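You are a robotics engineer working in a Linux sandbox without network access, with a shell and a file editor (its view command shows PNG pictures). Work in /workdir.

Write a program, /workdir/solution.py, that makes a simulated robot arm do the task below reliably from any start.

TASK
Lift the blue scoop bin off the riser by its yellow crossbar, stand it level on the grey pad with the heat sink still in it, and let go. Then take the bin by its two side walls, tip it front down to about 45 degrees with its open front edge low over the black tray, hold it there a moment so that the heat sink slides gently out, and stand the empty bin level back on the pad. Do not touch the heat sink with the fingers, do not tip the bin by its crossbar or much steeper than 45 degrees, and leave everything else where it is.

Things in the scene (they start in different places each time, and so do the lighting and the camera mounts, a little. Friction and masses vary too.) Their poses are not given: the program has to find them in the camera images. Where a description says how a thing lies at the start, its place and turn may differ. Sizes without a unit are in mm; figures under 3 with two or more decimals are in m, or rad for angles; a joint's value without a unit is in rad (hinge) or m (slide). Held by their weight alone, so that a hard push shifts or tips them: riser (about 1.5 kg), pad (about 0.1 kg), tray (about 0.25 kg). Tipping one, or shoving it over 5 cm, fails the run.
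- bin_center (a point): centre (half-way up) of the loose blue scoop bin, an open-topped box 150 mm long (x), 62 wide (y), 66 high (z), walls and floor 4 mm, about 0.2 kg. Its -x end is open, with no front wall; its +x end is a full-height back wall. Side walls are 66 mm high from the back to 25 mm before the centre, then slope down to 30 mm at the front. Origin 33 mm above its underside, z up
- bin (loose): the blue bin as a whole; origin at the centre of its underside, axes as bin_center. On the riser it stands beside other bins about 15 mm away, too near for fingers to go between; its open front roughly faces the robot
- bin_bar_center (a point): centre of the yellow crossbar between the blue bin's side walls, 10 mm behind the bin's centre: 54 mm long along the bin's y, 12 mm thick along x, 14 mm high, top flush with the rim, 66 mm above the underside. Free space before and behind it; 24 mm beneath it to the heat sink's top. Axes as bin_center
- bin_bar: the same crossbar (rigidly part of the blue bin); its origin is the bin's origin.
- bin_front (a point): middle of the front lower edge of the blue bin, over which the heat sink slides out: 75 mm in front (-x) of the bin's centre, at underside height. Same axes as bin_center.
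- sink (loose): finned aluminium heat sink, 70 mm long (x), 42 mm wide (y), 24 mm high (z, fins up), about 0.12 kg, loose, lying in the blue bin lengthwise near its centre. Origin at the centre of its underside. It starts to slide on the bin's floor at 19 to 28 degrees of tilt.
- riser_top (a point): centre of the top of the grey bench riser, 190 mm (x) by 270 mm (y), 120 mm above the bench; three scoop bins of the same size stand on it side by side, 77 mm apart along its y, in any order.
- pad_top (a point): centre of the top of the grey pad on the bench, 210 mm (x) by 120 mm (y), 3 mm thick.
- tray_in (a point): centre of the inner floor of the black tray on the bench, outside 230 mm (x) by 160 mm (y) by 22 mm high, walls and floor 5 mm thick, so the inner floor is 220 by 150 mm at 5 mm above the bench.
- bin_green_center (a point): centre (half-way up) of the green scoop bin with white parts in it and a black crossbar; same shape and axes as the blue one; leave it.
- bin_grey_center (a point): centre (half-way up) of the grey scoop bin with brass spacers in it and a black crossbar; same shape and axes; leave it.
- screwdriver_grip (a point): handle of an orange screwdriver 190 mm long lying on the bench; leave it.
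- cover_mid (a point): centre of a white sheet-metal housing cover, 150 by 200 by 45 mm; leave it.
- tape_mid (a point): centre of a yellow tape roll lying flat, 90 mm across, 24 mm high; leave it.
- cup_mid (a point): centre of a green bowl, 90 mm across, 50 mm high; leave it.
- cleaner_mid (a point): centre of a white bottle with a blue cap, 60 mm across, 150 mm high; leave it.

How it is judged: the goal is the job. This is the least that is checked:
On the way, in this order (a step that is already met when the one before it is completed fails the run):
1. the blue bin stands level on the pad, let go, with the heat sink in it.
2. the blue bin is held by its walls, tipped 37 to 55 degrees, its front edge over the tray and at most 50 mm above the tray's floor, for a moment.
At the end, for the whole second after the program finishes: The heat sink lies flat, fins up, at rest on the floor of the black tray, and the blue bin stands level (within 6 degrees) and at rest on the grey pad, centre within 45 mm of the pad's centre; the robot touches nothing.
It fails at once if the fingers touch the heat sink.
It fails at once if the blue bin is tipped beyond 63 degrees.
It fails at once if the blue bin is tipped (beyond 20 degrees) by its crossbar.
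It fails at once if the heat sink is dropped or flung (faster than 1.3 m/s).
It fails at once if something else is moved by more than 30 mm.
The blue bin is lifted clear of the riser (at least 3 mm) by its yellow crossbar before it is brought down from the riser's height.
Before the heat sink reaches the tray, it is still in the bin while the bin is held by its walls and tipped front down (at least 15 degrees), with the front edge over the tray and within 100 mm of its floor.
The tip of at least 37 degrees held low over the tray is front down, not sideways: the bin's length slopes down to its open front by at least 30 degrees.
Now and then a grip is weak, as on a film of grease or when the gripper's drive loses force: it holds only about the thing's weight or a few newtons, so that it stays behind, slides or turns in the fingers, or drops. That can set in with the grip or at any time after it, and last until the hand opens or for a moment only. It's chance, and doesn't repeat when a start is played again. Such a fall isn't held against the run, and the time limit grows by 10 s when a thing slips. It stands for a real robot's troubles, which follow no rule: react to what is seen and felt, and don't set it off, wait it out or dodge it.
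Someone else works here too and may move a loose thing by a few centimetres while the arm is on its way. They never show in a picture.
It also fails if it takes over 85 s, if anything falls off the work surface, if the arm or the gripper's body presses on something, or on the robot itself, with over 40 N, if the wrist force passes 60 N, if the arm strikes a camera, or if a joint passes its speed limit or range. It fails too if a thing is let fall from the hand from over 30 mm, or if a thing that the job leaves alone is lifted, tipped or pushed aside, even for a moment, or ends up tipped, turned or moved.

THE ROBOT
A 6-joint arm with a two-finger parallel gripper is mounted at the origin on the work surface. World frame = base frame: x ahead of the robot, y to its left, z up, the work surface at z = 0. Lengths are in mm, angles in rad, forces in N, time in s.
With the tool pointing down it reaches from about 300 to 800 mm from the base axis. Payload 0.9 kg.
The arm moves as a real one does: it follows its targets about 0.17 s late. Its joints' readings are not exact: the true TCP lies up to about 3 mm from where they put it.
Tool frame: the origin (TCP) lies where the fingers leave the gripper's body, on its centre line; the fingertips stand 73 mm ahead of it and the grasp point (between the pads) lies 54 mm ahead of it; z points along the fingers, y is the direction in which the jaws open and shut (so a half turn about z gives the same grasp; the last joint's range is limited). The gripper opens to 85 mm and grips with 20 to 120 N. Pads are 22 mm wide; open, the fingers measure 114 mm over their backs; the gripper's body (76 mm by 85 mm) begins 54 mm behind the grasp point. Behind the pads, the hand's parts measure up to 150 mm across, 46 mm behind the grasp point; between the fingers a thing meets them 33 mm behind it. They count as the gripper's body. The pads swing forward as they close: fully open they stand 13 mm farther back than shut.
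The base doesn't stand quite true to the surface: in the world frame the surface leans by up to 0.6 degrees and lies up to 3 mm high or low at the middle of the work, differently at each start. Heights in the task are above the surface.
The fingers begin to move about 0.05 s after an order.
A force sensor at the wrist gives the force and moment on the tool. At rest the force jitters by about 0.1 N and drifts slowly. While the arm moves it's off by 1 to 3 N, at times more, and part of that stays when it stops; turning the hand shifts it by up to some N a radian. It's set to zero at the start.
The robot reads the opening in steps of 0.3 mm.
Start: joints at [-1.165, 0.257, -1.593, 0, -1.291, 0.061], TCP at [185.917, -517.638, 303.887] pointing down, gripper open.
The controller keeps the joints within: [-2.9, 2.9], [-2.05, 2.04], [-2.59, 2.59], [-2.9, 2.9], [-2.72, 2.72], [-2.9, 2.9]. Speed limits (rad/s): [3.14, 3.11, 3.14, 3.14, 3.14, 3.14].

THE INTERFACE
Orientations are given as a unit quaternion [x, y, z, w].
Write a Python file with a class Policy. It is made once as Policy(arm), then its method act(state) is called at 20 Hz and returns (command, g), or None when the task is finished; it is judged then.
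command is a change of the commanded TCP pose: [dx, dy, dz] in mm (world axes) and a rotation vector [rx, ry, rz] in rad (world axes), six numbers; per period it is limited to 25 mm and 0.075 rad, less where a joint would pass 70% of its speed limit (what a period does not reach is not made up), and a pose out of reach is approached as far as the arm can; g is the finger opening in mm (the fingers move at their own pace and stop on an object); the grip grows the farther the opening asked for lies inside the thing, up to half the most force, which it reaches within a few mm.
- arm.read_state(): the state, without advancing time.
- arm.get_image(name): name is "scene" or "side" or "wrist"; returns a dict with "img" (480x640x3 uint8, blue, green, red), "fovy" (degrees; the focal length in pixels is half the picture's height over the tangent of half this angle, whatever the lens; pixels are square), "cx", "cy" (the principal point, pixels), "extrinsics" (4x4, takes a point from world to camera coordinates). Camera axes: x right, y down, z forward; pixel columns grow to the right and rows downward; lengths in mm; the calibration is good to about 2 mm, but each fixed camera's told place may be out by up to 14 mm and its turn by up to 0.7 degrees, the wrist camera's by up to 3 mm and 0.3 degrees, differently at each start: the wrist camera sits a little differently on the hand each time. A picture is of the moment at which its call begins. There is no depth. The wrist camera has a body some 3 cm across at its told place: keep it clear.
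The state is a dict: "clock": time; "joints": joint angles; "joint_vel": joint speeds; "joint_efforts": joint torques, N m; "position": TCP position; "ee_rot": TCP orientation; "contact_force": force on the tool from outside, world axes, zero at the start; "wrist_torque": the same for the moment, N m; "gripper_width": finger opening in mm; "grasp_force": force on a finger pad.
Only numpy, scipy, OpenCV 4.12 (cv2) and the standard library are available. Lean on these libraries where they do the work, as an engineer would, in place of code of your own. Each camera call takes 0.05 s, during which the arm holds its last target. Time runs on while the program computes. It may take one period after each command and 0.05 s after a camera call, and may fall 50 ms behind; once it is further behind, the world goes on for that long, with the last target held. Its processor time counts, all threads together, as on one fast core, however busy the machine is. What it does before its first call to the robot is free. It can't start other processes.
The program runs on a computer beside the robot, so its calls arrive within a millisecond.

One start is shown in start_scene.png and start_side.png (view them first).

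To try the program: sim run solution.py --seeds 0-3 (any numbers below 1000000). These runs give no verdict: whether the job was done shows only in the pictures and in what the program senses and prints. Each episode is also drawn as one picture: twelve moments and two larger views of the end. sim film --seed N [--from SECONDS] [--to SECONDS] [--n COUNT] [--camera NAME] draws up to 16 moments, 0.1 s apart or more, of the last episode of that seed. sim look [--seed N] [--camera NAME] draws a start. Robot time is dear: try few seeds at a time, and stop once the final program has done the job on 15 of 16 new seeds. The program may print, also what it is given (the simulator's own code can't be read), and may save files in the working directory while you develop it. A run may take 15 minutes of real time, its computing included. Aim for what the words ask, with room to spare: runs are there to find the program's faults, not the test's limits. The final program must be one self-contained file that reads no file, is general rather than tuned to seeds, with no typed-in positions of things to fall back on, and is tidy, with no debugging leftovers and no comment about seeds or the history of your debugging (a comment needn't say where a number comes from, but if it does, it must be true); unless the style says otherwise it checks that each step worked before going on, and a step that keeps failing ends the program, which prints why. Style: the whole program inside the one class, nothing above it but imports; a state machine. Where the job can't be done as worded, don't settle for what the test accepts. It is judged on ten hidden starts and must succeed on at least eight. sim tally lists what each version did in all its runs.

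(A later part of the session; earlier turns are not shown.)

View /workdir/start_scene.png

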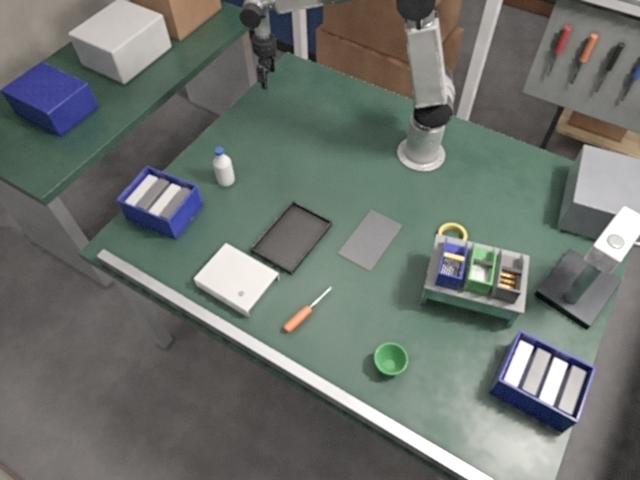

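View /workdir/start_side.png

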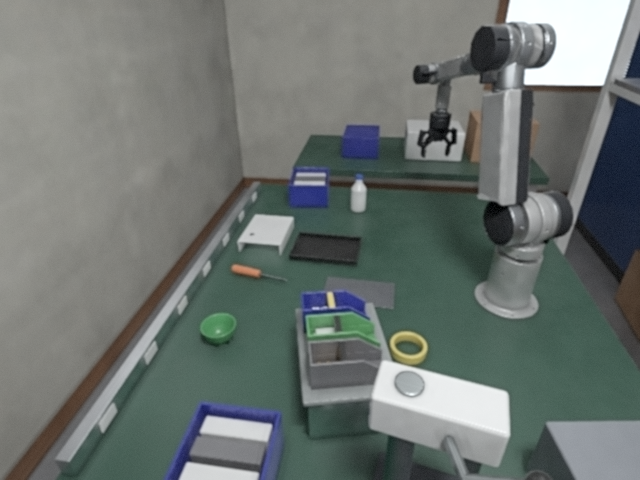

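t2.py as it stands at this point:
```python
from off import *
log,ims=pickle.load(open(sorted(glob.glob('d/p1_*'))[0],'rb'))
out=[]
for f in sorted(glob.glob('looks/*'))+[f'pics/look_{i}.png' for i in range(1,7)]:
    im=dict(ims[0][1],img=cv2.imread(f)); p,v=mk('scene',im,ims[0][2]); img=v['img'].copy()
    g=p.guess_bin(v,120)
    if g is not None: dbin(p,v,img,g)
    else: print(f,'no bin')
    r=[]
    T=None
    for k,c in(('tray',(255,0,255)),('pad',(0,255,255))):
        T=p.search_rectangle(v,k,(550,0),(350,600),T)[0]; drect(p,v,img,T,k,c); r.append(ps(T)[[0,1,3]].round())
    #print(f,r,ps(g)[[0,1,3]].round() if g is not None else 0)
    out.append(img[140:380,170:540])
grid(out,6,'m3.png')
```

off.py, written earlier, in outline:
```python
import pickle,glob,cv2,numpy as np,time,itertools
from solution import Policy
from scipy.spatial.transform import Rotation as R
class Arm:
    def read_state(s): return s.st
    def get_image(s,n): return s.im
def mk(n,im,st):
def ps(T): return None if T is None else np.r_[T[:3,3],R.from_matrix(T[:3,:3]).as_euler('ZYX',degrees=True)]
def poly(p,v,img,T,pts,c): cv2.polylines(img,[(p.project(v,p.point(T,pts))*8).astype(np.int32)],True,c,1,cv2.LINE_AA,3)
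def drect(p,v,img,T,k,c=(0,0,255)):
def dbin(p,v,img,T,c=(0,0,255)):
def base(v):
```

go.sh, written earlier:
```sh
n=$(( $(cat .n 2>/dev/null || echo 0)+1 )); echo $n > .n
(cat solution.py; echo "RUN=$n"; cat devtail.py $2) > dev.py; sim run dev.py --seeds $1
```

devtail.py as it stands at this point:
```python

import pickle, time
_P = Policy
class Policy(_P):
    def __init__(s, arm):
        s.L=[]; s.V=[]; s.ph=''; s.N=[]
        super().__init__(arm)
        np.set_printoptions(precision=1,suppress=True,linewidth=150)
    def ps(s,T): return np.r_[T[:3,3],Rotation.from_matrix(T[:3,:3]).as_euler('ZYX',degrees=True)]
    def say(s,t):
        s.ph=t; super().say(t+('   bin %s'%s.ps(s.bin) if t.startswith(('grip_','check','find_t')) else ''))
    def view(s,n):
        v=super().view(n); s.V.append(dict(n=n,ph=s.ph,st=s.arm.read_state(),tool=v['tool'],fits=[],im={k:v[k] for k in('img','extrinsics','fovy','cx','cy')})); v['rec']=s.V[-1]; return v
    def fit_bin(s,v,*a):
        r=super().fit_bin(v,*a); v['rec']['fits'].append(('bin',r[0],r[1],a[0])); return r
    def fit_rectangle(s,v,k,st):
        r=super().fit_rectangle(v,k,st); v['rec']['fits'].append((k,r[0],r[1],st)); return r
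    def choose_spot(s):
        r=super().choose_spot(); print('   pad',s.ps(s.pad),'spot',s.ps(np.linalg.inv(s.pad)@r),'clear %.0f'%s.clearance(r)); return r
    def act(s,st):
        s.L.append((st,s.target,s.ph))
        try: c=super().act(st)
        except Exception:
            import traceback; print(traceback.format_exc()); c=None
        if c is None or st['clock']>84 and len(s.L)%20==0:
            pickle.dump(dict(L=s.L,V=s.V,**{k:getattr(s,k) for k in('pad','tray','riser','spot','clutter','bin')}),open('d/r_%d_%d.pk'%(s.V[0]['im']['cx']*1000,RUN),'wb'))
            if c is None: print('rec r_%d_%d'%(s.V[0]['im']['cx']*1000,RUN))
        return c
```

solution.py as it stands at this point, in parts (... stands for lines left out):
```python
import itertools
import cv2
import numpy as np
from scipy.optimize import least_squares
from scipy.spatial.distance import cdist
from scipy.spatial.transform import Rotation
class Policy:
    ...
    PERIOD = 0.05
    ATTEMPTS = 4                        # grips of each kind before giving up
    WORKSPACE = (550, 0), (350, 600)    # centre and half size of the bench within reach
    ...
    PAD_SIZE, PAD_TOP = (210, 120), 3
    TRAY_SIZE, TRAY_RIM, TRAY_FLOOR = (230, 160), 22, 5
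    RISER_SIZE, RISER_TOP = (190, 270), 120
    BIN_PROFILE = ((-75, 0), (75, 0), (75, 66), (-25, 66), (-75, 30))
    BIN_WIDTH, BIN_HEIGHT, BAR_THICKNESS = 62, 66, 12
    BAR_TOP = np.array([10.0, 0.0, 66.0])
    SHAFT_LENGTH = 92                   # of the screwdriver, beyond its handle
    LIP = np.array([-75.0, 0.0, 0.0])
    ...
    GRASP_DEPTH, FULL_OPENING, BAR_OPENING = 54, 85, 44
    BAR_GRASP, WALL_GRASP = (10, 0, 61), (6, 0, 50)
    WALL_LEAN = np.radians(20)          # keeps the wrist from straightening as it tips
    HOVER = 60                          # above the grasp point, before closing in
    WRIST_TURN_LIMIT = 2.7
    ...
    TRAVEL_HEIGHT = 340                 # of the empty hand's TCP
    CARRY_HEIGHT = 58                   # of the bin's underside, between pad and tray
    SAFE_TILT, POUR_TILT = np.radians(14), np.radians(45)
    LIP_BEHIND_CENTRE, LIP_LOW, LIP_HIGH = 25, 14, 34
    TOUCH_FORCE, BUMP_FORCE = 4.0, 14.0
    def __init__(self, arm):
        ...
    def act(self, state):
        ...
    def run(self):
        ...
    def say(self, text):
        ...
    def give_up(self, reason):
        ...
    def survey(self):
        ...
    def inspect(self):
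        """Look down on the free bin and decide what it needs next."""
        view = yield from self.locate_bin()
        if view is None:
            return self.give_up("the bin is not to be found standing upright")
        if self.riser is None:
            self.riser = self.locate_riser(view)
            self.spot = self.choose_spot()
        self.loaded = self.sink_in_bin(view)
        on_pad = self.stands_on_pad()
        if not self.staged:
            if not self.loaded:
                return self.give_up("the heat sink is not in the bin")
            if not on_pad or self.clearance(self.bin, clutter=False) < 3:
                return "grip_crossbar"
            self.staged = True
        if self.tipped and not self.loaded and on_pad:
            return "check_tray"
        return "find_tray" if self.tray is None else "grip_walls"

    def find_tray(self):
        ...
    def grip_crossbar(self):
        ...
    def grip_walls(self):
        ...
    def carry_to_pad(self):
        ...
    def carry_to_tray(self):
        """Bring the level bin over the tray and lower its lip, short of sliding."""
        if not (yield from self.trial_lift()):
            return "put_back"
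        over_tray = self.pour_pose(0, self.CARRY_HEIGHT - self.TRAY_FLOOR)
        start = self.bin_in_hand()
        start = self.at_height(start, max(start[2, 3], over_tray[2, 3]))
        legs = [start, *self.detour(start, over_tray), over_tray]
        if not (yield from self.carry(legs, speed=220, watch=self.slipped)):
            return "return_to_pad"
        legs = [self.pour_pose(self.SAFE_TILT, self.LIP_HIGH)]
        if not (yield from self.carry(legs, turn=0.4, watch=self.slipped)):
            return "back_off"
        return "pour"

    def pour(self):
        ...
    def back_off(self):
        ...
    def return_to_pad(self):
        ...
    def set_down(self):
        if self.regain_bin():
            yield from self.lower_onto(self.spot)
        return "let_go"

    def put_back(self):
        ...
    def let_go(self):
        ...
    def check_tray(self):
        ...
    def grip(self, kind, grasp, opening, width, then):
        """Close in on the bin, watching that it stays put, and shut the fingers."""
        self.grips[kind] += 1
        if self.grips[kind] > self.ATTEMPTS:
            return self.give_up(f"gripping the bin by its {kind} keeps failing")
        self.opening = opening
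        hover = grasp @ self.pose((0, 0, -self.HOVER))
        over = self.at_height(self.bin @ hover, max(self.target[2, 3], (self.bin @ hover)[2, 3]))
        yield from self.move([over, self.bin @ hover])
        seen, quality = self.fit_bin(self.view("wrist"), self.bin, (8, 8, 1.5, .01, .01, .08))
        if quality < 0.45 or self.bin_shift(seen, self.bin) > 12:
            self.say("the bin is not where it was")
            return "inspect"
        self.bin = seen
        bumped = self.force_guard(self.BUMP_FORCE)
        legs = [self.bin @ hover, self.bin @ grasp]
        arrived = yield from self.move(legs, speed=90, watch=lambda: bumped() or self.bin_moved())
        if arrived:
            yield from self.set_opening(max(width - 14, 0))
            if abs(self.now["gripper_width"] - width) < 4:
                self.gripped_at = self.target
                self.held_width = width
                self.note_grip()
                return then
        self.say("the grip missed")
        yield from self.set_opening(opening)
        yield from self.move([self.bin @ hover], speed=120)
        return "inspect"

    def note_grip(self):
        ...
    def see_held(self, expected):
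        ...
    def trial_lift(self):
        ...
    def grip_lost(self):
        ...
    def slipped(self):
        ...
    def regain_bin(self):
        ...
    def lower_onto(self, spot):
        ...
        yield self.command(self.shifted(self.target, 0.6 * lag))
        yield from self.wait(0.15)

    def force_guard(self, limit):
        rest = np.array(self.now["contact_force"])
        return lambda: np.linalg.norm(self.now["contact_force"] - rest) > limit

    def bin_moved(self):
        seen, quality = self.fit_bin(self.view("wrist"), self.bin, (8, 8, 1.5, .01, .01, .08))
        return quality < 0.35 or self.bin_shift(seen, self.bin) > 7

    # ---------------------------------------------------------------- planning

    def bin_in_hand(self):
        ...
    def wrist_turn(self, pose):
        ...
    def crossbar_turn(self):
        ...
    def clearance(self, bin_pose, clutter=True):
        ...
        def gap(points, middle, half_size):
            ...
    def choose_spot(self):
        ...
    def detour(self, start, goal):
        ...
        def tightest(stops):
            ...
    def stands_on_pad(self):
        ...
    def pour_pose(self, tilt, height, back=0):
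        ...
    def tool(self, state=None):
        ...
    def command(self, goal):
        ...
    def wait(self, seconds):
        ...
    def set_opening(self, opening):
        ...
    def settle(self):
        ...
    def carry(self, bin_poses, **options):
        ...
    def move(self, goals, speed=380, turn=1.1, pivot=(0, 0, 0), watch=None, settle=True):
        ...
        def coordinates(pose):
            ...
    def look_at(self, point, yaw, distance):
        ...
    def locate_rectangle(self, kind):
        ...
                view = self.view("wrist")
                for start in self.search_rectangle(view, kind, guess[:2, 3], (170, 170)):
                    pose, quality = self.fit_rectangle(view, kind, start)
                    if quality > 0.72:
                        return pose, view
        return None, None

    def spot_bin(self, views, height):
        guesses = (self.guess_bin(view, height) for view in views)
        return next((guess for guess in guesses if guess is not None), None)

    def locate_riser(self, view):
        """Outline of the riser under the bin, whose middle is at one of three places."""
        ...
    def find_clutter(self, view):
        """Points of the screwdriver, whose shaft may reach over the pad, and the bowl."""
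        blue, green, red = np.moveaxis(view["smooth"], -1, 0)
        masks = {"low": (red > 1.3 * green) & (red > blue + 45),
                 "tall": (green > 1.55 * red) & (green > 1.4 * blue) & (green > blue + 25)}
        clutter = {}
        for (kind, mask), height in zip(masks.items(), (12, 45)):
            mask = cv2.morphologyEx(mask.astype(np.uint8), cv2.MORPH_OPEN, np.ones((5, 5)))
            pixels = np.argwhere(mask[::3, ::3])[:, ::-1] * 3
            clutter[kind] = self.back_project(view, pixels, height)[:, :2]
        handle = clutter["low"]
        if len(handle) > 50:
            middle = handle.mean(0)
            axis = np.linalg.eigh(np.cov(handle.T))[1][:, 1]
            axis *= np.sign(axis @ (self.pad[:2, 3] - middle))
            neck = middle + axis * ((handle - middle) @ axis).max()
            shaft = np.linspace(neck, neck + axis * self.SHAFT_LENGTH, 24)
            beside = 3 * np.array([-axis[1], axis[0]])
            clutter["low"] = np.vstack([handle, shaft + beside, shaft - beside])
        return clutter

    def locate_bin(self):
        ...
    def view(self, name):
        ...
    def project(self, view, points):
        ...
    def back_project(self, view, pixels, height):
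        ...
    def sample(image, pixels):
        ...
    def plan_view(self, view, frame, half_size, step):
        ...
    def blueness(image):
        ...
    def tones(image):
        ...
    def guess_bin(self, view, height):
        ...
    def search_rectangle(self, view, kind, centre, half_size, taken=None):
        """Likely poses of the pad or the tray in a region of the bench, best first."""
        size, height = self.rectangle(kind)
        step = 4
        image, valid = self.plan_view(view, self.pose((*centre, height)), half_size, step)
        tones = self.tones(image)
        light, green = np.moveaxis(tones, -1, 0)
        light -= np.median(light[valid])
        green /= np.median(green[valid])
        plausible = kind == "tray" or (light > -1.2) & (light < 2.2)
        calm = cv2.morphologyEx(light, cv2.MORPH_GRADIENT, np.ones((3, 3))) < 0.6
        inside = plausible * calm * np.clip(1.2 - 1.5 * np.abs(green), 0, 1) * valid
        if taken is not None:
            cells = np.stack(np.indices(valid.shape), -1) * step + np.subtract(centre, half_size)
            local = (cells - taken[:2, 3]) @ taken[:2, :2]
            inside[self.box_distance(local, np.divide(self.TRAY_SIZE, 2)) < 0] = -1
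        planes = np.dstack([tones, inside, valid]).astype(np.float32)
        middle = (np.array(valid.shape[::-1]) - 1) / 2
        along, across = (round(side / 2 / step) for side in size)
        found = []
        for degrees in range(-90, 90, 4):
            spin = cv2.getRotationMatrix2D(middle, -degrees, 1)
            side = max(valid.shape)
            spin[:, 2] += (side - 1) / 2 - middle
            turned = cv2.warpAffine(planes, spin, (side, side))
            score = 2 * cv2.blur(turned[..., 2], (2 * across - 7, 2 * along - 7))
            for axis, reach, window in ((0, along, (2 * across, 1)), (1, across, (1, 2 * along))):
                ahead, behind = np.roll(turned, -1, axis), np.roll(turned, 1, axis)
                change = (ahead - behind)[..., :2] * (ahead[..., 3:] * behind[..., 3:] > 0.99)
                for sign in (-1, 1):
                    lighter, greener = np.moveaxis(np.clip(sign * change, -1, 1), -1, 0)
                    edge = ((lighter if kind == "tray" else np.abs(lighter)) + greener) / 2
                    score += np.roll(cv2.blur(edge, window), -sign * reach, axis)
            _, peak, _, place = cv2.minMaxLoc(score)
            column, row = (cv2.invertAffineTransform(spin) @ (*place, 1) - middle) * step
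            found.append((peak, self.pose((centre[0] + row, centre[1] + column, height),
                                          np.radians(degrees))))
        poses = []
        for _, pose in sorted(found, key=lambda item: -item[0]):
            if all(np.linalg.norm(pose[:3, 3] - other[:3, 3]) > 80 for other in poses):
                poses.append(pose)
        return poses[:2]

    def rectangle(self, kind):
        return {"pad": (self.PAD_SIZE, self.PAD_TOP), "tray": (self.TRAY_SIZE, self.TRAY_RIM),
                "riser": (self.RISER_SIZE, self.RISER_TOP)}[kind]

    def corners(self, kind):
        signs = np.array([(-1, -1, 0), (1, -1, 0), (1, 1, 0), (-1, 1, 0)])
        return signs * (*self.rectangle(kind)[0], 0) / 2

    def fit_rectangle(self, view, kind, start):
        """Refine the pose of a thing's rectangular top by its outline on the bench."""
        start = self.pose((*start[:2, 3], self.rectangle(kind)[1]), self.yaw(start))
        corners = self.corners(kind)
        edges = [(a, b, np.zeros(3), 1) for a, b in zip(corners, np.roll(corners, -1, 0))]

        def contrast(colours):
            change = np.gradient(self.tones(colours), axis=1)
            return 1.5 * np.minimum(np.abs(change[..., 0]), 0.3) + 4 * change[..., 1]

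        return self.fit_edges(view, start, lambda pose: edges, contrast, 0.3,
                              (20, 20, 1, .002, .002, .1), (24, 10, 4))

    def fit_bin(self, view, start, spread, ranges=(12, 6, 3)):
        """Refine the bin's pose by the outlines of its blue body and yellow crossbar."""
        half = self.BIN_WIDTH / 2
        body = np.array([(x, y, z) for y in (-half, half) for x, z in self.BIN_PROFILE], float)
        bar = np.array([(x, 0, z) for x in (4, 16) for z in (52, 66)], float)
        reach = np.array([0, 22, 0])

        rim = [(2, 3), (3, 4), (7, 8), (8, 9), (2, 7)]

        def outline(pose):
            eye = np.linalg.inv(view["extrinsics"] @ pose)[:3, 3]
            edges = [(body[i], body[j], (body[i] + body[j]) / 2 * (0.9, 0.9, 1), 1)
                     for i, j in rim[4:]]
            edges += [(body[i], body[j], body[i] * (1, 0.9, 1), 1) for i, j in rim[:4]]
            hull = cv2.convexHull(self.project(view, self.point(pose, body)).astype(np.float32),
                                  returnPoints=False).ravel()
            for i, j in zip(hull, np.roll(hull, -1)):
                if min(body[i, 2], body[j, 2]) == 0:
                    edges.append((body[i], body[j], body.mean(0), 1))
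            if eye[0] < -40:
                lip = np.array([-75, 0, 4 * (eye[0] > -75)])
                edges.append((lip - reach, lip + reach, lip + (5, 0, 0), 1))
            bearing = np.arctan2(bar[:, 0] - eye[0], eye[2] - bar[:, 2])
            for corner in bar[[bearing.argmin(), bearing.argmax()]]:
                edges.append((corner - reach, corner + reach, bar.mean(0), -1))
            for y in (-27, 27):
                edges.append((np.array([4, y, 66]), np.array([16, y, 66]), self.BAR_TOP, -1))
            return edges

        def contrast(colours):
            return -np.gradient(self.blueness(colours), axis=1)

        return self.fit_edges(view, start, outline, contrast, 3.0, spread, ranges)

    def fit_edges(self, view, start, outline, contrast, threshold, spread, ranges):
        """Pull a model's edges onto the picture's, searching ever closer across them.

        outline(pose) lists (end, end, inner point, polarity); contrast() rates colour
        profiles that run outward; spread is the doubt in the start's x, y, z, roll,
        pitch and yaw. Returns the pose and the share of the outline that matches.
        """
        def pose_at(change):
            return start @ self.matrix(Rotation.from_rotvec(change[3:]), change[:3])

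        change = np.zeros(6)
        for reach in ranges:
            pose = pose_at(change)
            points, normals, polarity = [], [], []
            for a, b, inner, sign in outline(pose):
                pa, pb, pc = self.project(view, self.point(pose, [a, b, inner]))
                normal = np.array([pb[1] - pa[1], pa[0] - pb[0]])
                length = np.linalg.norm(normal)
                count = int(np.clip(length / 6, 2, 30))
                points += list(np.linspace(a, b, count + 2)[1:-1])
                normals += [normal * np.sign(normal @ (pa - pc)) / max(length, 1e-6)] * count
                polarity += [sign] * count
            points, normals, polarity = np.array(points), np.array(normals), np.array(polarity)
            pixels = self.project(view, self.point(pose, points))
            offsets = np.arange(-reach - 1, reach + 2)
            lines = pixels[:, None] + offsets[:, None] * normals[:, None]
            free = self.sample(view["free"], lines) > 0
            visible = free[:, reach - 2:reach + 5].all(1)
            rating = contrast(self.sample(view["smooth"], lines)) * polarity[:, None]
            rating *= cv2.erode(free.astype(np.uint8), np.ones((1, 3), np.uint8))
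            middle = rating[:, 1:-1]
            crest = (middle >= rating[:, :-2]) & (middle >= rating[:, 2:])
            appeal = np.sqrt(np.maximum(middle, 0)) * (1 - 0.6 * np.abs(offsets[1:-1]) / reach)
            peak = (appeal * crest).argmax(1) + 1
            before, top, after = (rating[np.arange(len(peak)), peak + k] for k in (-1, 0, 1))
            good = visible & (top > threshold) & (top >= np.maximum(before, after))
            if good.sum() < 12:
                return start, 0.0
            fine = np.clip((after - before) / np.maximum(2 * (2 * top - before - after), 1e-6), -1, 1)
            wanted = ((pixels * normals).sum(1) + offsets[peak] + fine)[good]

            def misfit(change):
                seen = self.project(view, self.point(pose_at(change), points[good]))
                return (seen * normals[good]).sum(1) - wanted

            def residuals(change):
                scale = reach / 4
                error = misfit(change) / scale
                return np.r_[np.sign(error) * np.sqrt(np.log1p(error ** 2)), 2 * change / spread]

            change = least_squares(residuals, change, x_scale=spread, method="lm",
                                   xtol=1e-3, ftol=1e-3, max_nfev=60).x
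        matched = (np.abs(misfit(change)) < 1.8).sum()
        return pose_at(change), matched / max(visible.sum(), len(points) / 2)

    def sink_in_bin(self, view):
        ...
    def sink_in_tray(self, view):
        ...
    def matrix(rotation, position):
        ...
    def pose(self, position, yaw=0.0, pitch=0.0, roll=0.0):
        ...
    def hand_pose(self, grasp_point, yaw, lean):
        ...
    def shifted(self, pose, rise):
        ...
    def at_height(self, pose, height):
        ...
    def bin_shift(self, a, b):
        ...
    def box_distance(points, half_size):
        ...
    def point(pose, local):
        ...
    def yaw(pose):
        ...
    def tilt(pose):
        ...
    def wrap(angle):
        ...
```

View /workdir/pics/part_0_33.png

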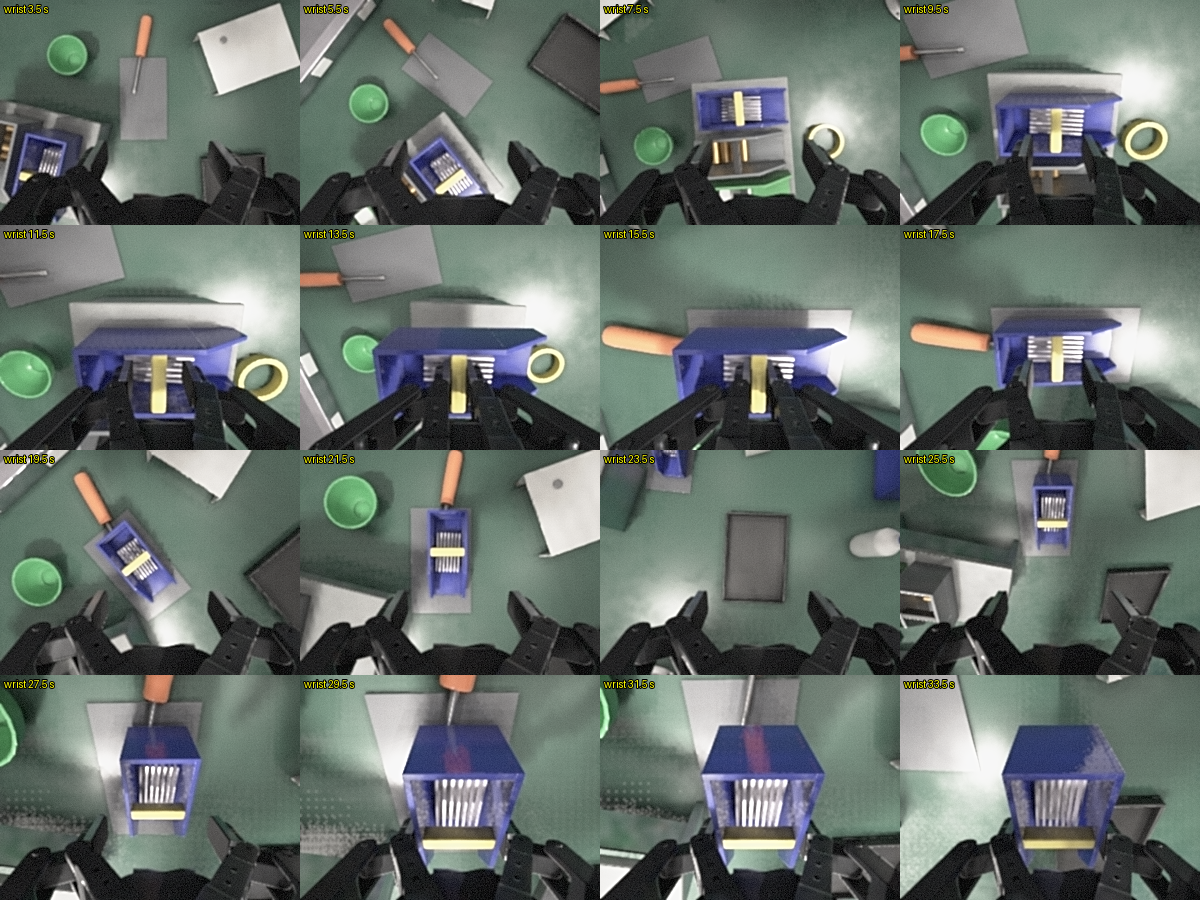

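```bash
cd /workdir; rm d/r_*; cat > e.py <<'E'
exec(open('ed1.py').read())
rep('''        inside = plausible * calm * np.clip(1.2 - 1.5 * np.abs(green), 0, 1) * valid
''','''        inside = np.where(calm, plausible * np.clip(1.2 - 1.5 * np.abs(green), 0, 1), -0.7) * valid
''')
rep('''            pixels = np.argwhere(mask[::3, ::3])[:, ::-1] * 3
''','''            _, labels, stats, _ = cv2.connectedComponentsWithStats(mask)
            if kind == "low" and len(stats) > 1:
                mask = labels == stats[1:, cv2.CC_STAT_AREA].argmax() + 1
            pixels = np.argwhere(mask[::3, ::3])[:, ::-1] * 3
''')
rep('(red > 1.3 * green) & (red > blue + 45)','(red > 1.3 * green) & (red > blue + 45) & (green < 1.6 * blue + 10)')
# throttled camera watches
rep('''    def bin_moved(self):''','''    def every_few(self, check, periods=5):
        """Thin out a check that needs a picture, since each one halts the motion."""
        calls = itertools.count(1)
        return lambda: next(calls) % periods == 0 and check()

    def slip_watch(self):
        look = self.every_few(self.slipped)
        return lambda: self.grip_lost() or look()

    def bin_moved(self):''')
s=s.replace("watch=self.slipped","watch=self.slip_watch()")
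rep('''        bumped = self.force_guard(self.BUMP_FORCE)
''','''        bumped, moved = self.force_guard(self.BUMP_FORCE), self.every_few(self.bin_moved)
''')
rep("bumped() or self.bin_moved()","bumped() or moved()")
# following the pad and the tray
rep('''    def spot_bin(''','''    def follow(self, kind, view):
        """Check the pad's or tray's pose past the bin, in case someone has moved it."""
        known = getattr(self, kind)
        bin_pose = self.bin if self.held is None else view["tool"] @ self.held
        view = dict(view, free=view["free"].copy())
        shadow = self.project(view, self.point(bin_pose, self.bin_corners() * (1.04, 1.1, 1)))
        cv2.fillConvexPoly(view["free"], cv2.convexHull(shadow.astype(np.int32)), 0)
        pose, quality = self.fit_rectangle(view, kind, known, least=0.2)
        if quality < 0.9:
            for shift in itertools.product((-24, 0, 24), (-24, 0, 24), (0,)):
                other, rating = self.fit_rectangle(view, kind, known @ self.pose(shift), least=0.2)
                if rating > quality + 0.05:
                    pose, quality = other, rating
        if quality < 0.7 or np.linalg.norm(pose[:2, 3] - known[:2, 3]) < 8:
            return False
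        self.say(f"the {kind} has been moved")
        setattr(self, kind, self.at_height(pose, known[2, 3]))
        if kind == "pad":
            self.spot = self.choose_spot()
        return True

    def spot_bin(''')
rep("def fit_rectangle(self, view, kind, start):","def fit_rectangle(self, view, kind, start, least=0.5):")
rep("(20, 20, 1, .002, .002, .1), (24, 10, 4))","(20, 20, 3, .002, .002, .1), (24, 10, 4), least)")
rep("threshold, spread, ranges):","threshold, spread, ranges, least=0.5):")
rep("len(points) / 2)","least * len(points))")
rep('''pitch and yaw. Returns the pose and the share of the outline that matches.
''','''pitch and yaw. Returns the pose and the matching share of the outline in view,
        which counts as no less than the share `least` of the whole.
''')
rep('''        half = self.BIN_WIDTH / 2
        body = np.array([(x, y, z) for y in (-half, half) for x, z in self.BIN_PROFILE], float)
''','''        body = self.bin_corners()
''')
rep('''    def fit_bin(''','''    def bin_corners(self):
        half = self.BIN_WIDTH / 2
        return np.array([(x, y, z) for y in (-half, half) for x, z in self.BIN_PROFILE])

    def fit_bin(''')
rep('''        self.loaded = self.sink_in_bin(view)
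''','''        elif self.bin[2, 3] < self.RISER_TOP / 2:
            self.follow("pad", view)
        self.loaded = self.sink_in_bin(view)
''')
rep('''        if self.regain_bin():
            yield from self.lower_onto(self.spot)
''','''        if self.regain_bin():
            if self.follow("pad", self.view("wrist")):
                yield from self.carry([self.shifted(self.spot, 30)], speed=120)
            yield from self.lower_onto(self.spot)
''')
rep('''        legs = [self.pour_pose(self.SAFE_TILT, self.LIP_HIGH)]
''','''        self.follow("tray", self.view("wrist"))
        legs = [self.pour_pose(self.SAFE_TILT, self.LIP_HIGH)]
''')
open('solution.py','w').write(s)
s=open('devtail.py').read()
rep("im={k:v[k] for k in('img','extrinsics','fovy','cx','cy')})","im={k:v[k] for k in('img','extrinsics','fovy','cx','cy')},held=s.held)")
rep("def fit_rectangle(s,v,k,st):\n        r=super().fit_rectangle(v,k,st)","def fit_rectangle(s,v,k,st,**kw):\n        r=super().fit_rectangle(v,k,st,**kw)")
rep("if c is None or st['clock']>84 and len(s.L)%20==0:\n","if c is None or st['clock']>93:\n            c=None\n            for v in s.V: v['im']['img']=cv2.imencode('.jpg',v['im']['img'],[1,95])[1]\n")
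open('devtail.py','w').write(s)
E
python3 e.py; python3 t2.py
cat > rv.py <<'E'
from off import *
import sys,os
def load(k):
    D=pickle.load(open(max(glob.glob('d/r_%s*'%k),key=os.path.getmtime),'rb'))
    for v in D['V']: v['im']['img']=cv2.imdecode(v['im']['img'],1)
    return D
def draw(D,r):
    p,v=mk(r['n'],r['im'],r['st']); img=base(v); t=''
    for k in set(f[0] for f in r['fits']):
        f=max([f for f in r['fits'] if f[0]==k],key=lambda f:f[2]); t+=' %s %.2f'%(k,f[2])
        dbin(p,v,img,f[1]) if k=='bin' else drect(p,v,img,f[1],k,(255,0,255))
    if r['ph']=='survey' and r['fits']:
        for k,h in(('low',12),('tall',45)):
            for q in p.project(v,np.c_[D['clutter'][k],np.full(len(D['clutter'][k]),h)]): cv2.circle(img,tuple(q.astype(int).tolist()),1,(255,255,0))
        dbin(p,v,img,D['spot'],(0,255,0))
    cv2.putText(img,'%.1f %s%s'%(r['st']['clock'],r['ph'][:22],t),(5,470),0,.6,(0,255,255),2); return img
if __name__=='__main__':
    D=load(sys.argv[1]); V=[v for v in D['V'] if v['n']=='wrist' and(v['fits'] or v is D['V'][-1])]
    if len(sys.argv)>2: V=[v for v in V if float(sys.argv[2])<=v['st']['clock']<=float(sys.argv[3])]
    else: V=[v for i,v in enumerate(V) if i==0 or v['ph']!=V[i-1]['ph'] or any(f[0]!='bin' for f in v['fits'])]
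    V=[V[i] for i in np.unique(np.linspace(0,len(V)-1,20).astype(int))]
    grid([cv2.resize(draw(D,v),None,fx=.8,fy=.8,interpolation=3) for v in V],4)
E
cat > rl.py <<'E'
from rv import *
D=load(sys.argv[1]); p,_=mk(D['V'][0]['n'],D['V'][0]['im'],D['V'][0]['st'])
if len(sys.argv)>2:
  for st,T,ph in D['L']:
    if float(sys.argv[2])<=st['clock']<=float(sys.argv[3]): print('%.2f'%st['clock'],ph[:14],st['position'],'tz %.1f'%T[2,3],st['contact_force'],'%.1f %.0f'%(st['gripper_width'],st['grasp_force']))
else:
  for v in D['V']:
    F=[f for f in v['fits'] if f[0]=='bin']
    if F:
        f=max(F,key=lambda f:f[2]); print('%.1f'%v['st']['clock'],v['ph'][:14],'q %.2f'%f[2],'shift %.1f'%p.bin_shift(f[1],f[3]),ps(f[1]),'' if v['held'] is None else 'vs held %.1f'%p.bin_shift(f[1],v['tool']@v['held']))
    F=[f for f in v['fits'] if f[0]!='bin']
    if F: f=max(F,key=lambda f:f[2]); print('%.1f'%v['st']['clock'],'     ',f[0],len(F),'q %.2f'%f[2],ps(f[1])[:4])
E
bash go.sh 33; python3 rv.py ''; python3 rl.py ''
```

View /workdir/m.png

```text
seed 33: ran (89.93 s, 2.02 s of it while the program computed)
  peaks (forces smoothed over 0.04 s; joint_speed as a share of its limit): {'wrist_N': 16.81, 'joint_speed': 0.44}; upsets: ['pad was moved 18 mm at 24.2 s']
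  printed:
      0.0 s  survey
      3.9 s  inspect
       pad [663.9   1.    3.3  -0.    0.   -0. ] spot [-24. -24.   0.  -8.   0.   0.] clear 17
      7.0 s  grip_crossbar   bin [517.5 154.2 119.5 -13.7   0.   -0. ]
     11.0 s  carry_to_pad
     11.7 s  the bin slips in the fingers
     11.7 s  put_back
     12.5 s  let_go
     13.4 s  inspect
     16.2 s  grip_crossbar   bin [521.8 157.4 120.4 -14.    0.    0. ]
     21.6 s  carry_to_pad
     24.9 s  set_down
     26.9 s  let_go
     28.5 s  inspect
     31.4 s  the pad has been moved
       pad [660.6  18.2   3.3   0.1  -0.    0. ] spot [-18. -30.   0. -16.   0.   0.] clear 11
     31.4 s  grip_crossbar   bin [643.1 -20.    4.3  -8.1   0.    0. ]
     36.8 s  carry_to_pad
     37.5 s  the bin slips in the fingers
     37.5 s  put_back
     38.4 s  let_go
     40.0 s  inspect
     42.9 s  grip_crossbar   bin [645.5 -20.2   4.5  -8.3   0.    0. ]
     48.1 s  carry_to_pad
     50.3 s  set_down
     52.4 s  let_go
     53.9 s  inspect
     56.8 s  find_tray   bin [646.5  -8.3   4.2 -16.1   0.    0. ]
     59.4 s  grip_walls   bin [646.5  -8.3   4.2 -16.1   0.    0. ]
     64.3 s  carry_to_tray
     69.6 s  pour
     75.0 s  back_off
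     77.0 s  return_to_pad
     80.5 s  set_down
     82.6 s  let_go
     84.2 s  inspect
     85.8 s  check_tray   bin [642.9 -10.5   4.1 -16.    0.    0. ]
     88.4 s  done: the heat sink lies in the tray, the bin stands on the pad
    rec r_325751_2
seed 33 drawn, picture: /workdir/pics/film_6_33.png
1 run
3.9       pad 1 q 0.97 [663.89   1.03   3.29  -0.02]
7.1 inspect q 1.00 shift 119.7 [517.45 154.12 119.36 -13.76   0.05  -0.11] 
7.1       riser 3 q 0.96 [545.41 227.08 117.8  -13.65]
9.0 grip_crossbar q 0.97 shift 1.2 [517.43 153.81 118.84 -13.72  -0.12   0.28] 
9.3 grip_crossbar q 0.97 shift 0.3 [517.34 153.54 118.74 -13.7   -0.11   0.11] 
9.6 grip_crossbar q 0.98 shift 0.6 [517.39 153.68 118.35 -13.78  -0.1    0.18] 
9.9 grip_crossbar q 0.96 shift 0.8 [517.25 153.74 118.07 -13.74  -0.14   0.24] 
10.2 grip_crossbar q 0.99 shift 1.2 [517.41 153.82 117.7  -13.82  -0.17   0.25] 
11.1 grip_crossbar q 0.98 shift 1.3 [517.93 153.88 117.74 -13.97  -0.12   0.19] vs held 1.3
11.7 carry_to_pad q 0.97 shift 10.2 [517.01 153.07 118.16 -14.03  -0.38   0.2 ] vs held 11.3
16.3 inspect q 1.00 shift 120.7 [521.72 157.5  120.25 -13.97   0.2    0.11] 
19.5 grip_crossbar q 0.95 shift 5.5 [518.19 153.84 119.08 -13.93  -0.06   0.19] 
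19.8 grip_crossbar q 0.97 shift 0.4 [518.11 153.72 118.69 -13.93  -0.06   0.18] 
20.1 grip_crossbar q 0.99 shift 0.8 [518.36 153.86 118.41 -13.87  -0.05   0.11] 
20.4 grip_crossbar q 0.97 shift 1.3 [518.37 154.01 117.91 -14.05  -0.2    0.28] 
20.7 grip_crossbar q 0.99 shift 1.4 [518.34 153.96 117.74 -13.99  -0.15   0.22] 
21.0 grip_crossbar q 0.97 shift 1.4 [518.31 154.   117.8  -14.05  -0.19   0.25] 
21.6 grip_crossbar q 0.98 shift 1.8 [518.82 154.08 117.61 -14.22  -0.23   0.16] vs held 1.8
22.4 carry_to_pad q 0.94 shift 0.3 [518.09 153.61 127.86 -14.24  -0.17  -0.07] vs held 2.0
25.0 set_down q 0.89 shift 0.6 [642.09 -22.28  34.63  -8.44  -0.62  -0.12] vs held 2.4
25.1       pad 10 q 0.00 [663.89   1.03   3.    -0.02]
31.4 inspect q 1.00 shift 5.2 [642.49 -19.54   4.45  -8.06   0.7    0.36] 
31.4       pad 1 q 0.98 [660.56  18.22   2.16   0.06]
34.7 grip_crossbar q 0.97 shift 5.6 [639.94 -23.32   1.55  -8.08  -0.19   0.06] 
35.0 grip_crossbar q 0.97 shift 0.6 [639.85 -23.44   1.    -8.17  -0.22   0.01] 
35.3 grip_crossbar q 0.95 shift 0.7 [640.2  -23.14   1.    -8.16  -0.28   0.16] 
35.6 grip_crossbar q 0.95 shift 1.3 [640.02 -23.13   0.39  -8.26  -0.32   0.13] 
35.9 grip_crossbar q 0.93 shift 1.6 [640.   -23.17   0.19  -8.2   -0.39  -0.06] 
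36.2 grip_crossbar q 0.83 shift 1.6 [639.87 -23.17   0.29  -8.24  -0.35  -0.13] 
36.8 grip_crossbar q 0.89 shift 2.1 [640.69 -23.07   0.01  -8.46  -0.56  -0.14] vs held 2.1
37.5 carry_to_pad q 0.89 shift 10.5 [639.59 -23.11   0.14  -8.5   -0.86  -0.09] vs held 12.4
42.9 inspect q 1.00 shift 5.6 [644.74 -19.69   4.72  -8.2    0.91   0.38] 
42.9       pad 1 q 0.98 [660.57  18.2    2.26   0.13]
46.0 grip_crossbar q 0.97 shift 5.8 [642.27 -23.7    1.55  -8.26  -0.16  -0.03] 
46.3 grip_crossbar q 0.97 shift 0.9 [642.3  -23.5    0.85  -8.37  -0.24   0.14] 
46.6 grip_crossbar q 0.94 shift 1.0 [642.54 -23.37   0.83  -8.37  -0.22   0.15] 
46.9 grip_crossbar q 0.95 shift 1.1 [642.25 -23.57   0.48  -8.32  -0.19  -0.04] 
47.2 grip_crossbar q 0.93 shift 1.6 [642.35 -23.36   0.21  -8.35  -0.37   0.02] 
47.5 grip_crossbar q 0.83 shift 1.4 [642.2  -23.41   0.37  -8.4   -0.31  -0.03] 
48.1 grip_crossbar q 0.91 shift 2.0 [643.03 -23.29   0.18  -8.68  -0.73   0.04] vs held 2.0
48.8 carry_to_pad q 0.85 shift 0.2 [641.73 -23.41  10.01  -8.67  -0.59  -0.11] vs held 2.2
50.3 set_down q 0.93 shift 0.8 [644.75 -11.74  34.11 -16.31  -0.43  -0.08] vs held 2.2
50.4       pad 1 q 0.95 [658.63  13.71   3.    -0.31]
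56.9 inspect q 1.00 shift 5.1 [646.01  -7.91   4.37 -16.03   0.72   0.26] 
56.9       pad 1 q 0.99 [660.46  18.     2.15   0.08]
59.4       tray 1 q 0.99 [ 406.18 -233.42   19.49    3.38]
62.2 grip_walls q 0.80 shift 4.8 [646.16  -8.71   0.26 -16.4    0.63  -0.17] 
62.5 grip_walls q 0.77 shift 1.4 [646.02  -8.82  -0.92 -16.37   0.38  -0.15] 
62.8 grip_walls q 0.77 shift 1.6 [645.86  -8.73  -1.   -16.33   0.4   -0.09] 
63.1 grip_walls q 0.68 shift 1.6 [645.65  -8.87  -0.96 -16.32   0.37  -0.21] 
63.4 grip_walls q 0.65 shift 1.7 [645.55  -8.77  -0.79 -16.35   0.25  -0.09] 
63.7 grip_walls q 0.64 shift 1.6 [645.52  -8.8   -0.72 -16.41   0.32  -0.1 ] 
64.3 grip_walls q 0.63 shift 2.4 [645.72  -8.63  -1.23 -16.18  -0.1    0.03] vs held 2.4
65.1 carry_to_tray q 0.65 shift 0.3 [644.47  -8.58   8.66 -16.17  -0.01   0.02] vs held 2.6
65.4 carry_to_tray q 0.64 shift 0.2 [644.72  -8.61  15.27 -16.16  -0.01  -0.03] vs held 2.6
65.7 carry_to_tray q 0.63 shift 0.2 [645.46  -8.66  44.47 -16.08  -0.01  -0.11] vs held 2.4
66.0 carry_to_tray q 0.61 shift 0.2 [641.64 -13.58  56.79 -15.14  -0.18   0.07] vs held 2.5
66.3 carry_to_tray q 0.63 shift 0.4 [626.01 -39.71  55.3  -13.22  -0.26   0.06] vs held 2.8
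66.6 carry_to_tray q 0.63 shift 0.6 [604.64 -74.47  54.98 -10.16  -0.36   0.08] vs held 3.0
66.9 carry_to_tray q 0.69 shift 0.6 [ 579.51 -114.52   55.03   -6.53   -0.5     0.17] vs held 3.0
67.2 carry_to_tray q 0.74 shift 0.7 [ 553.67 -155.26   55.14   -2.76   -0.67    0.17] vs held 3.0
67.5 carry_to_tray q 0.72 shift 0.9 [ 530.65 -191.08   55.02    0.53   -0.82    0.09] vs held 3.1
67.8 carry_to_tray q 0.65 shift 0.7 [ 513.85 -216.65   55.04    2.76   -0.73    0.07] vs held 2.9
68.2       tray 10 q 0.46 [ 421.01 -234.06   22.1     3.36]
68.5 carry_to_tray q 0.66 shift 0.7 [ 506.58 -228.25   54.44    3.82   -1.42   -0.03] vs held 3.0
68.8 carry_to_tray q 0.73 shift 1.0 [ 506.16 -228.36   53.99    3.96   -5.16   -0.15] vs held 3.3
69.1 carry_to_tray q 0.75 shift 0.9 [ 504.9  -228.59   53.57    4.01  -10.23   -0.14] vs held 3.1
69.4 carry_to_tray q 0.82 shift 0.7 [ 503.74 -228.43   53.05    3.91  -14.02   -0.05] vs held 3.0
69.9 pour q 0.82 shift 1.0 [ 503.85 -228.32   51.97    3.95  -15.13   -0.14] vs held 3.2
70.2 pour q 0.82 shift 0.9 [ 503.16 -228.22   49.71    3.92  -17.06   -0.12] vs held 3.1
70.5 pour q 0.82 shift 0.8 [ 502.1  -228.14   46.27    3.87  -19.87   -0.16] vs held 3.0
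70.8 pour q 0.81 shift 0.8 [ 501.07 -228.04   43.48    3.85  -22.26   -0.15] vs held 3.0
71.1 pour q 0.80 shift 0.8 [ 500.48 -228.02   43.7     3.82  -23.76   -0.2 ] vs held 3.0
71.4 pour q 0.79 shift 0.7 [ 499.59 -228.06   45.76    3.85  -25.44   -0.25] vs held 2.9
71.7 pour q 0.82 shift 0.6 [ 498.27 -228.03   48.65    3.74  -27.76   -0.21] vs held 2.8
72.0 pour q 0.82 shift 0.4 [ 496.44 -227.93   52.2     3.57  -30.44   -0.06] vs held 2.2
72.3 pour q 0.78 shift 0.6 [ 494.44 -228.01   55.73    3.5   -33.45   -0.12] vs held 2.1
72.6 pour q 0.69 shift 1.0 [ 492.04 -228.07   59.32    3.36  -36.4    -0.08] vs held 1.7
72.9 pour q 0.69 shift 1.4 [ 489.56 -228.07   62.61    3.2   -39.21    0.02] vs held 1.4
73.2 pour q 0.67 shift 1.6 [ 487.41 -228.19   65.28    3.13  -41.76    0.06] vs held 1.3
73.5 pour q 0.66 shift 1.6 [ 485.58 -228.26   67.42    3.05  -43.91    0.14] vs held 1.4
73.8 pour q 0.62 shift 1.2 [ 484.61 -228.44   68.55    3.24  -45.38    0.1 ] vs held 1.7
75.1 pour q 0.56 shift 0.8 [ 484.69 -228.59   68.63    3.46  -46.03   -0.07] vs held 2.3
75.2 back_off q 0.57 shift 0.6 [ 484.71 -228.59   68.58    3.45  -45.96   -0.06] vs held 2.3
77.0 return_to_pad q 0.64 shift 1.1 [ 539.1  -225.12   98.32    3.18  -45.64    0.29] vs held 1.8
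80.5 set_down q 0.59 shift 0.3 [642.75 -12.27  32.77 -15.87  -0.85   0.04] vs held 2.5
80.5       pad 1 q 1.00 [659.56  16.96  -0.8   -0.04]
85.9 inspect q 1.00 shift 4.9 [642.45 -10.16   4.35 -15.92   0.61   0.17] 
85.9       pad 1 q 0.99 [660.43  18.     2.18   0.07]
```

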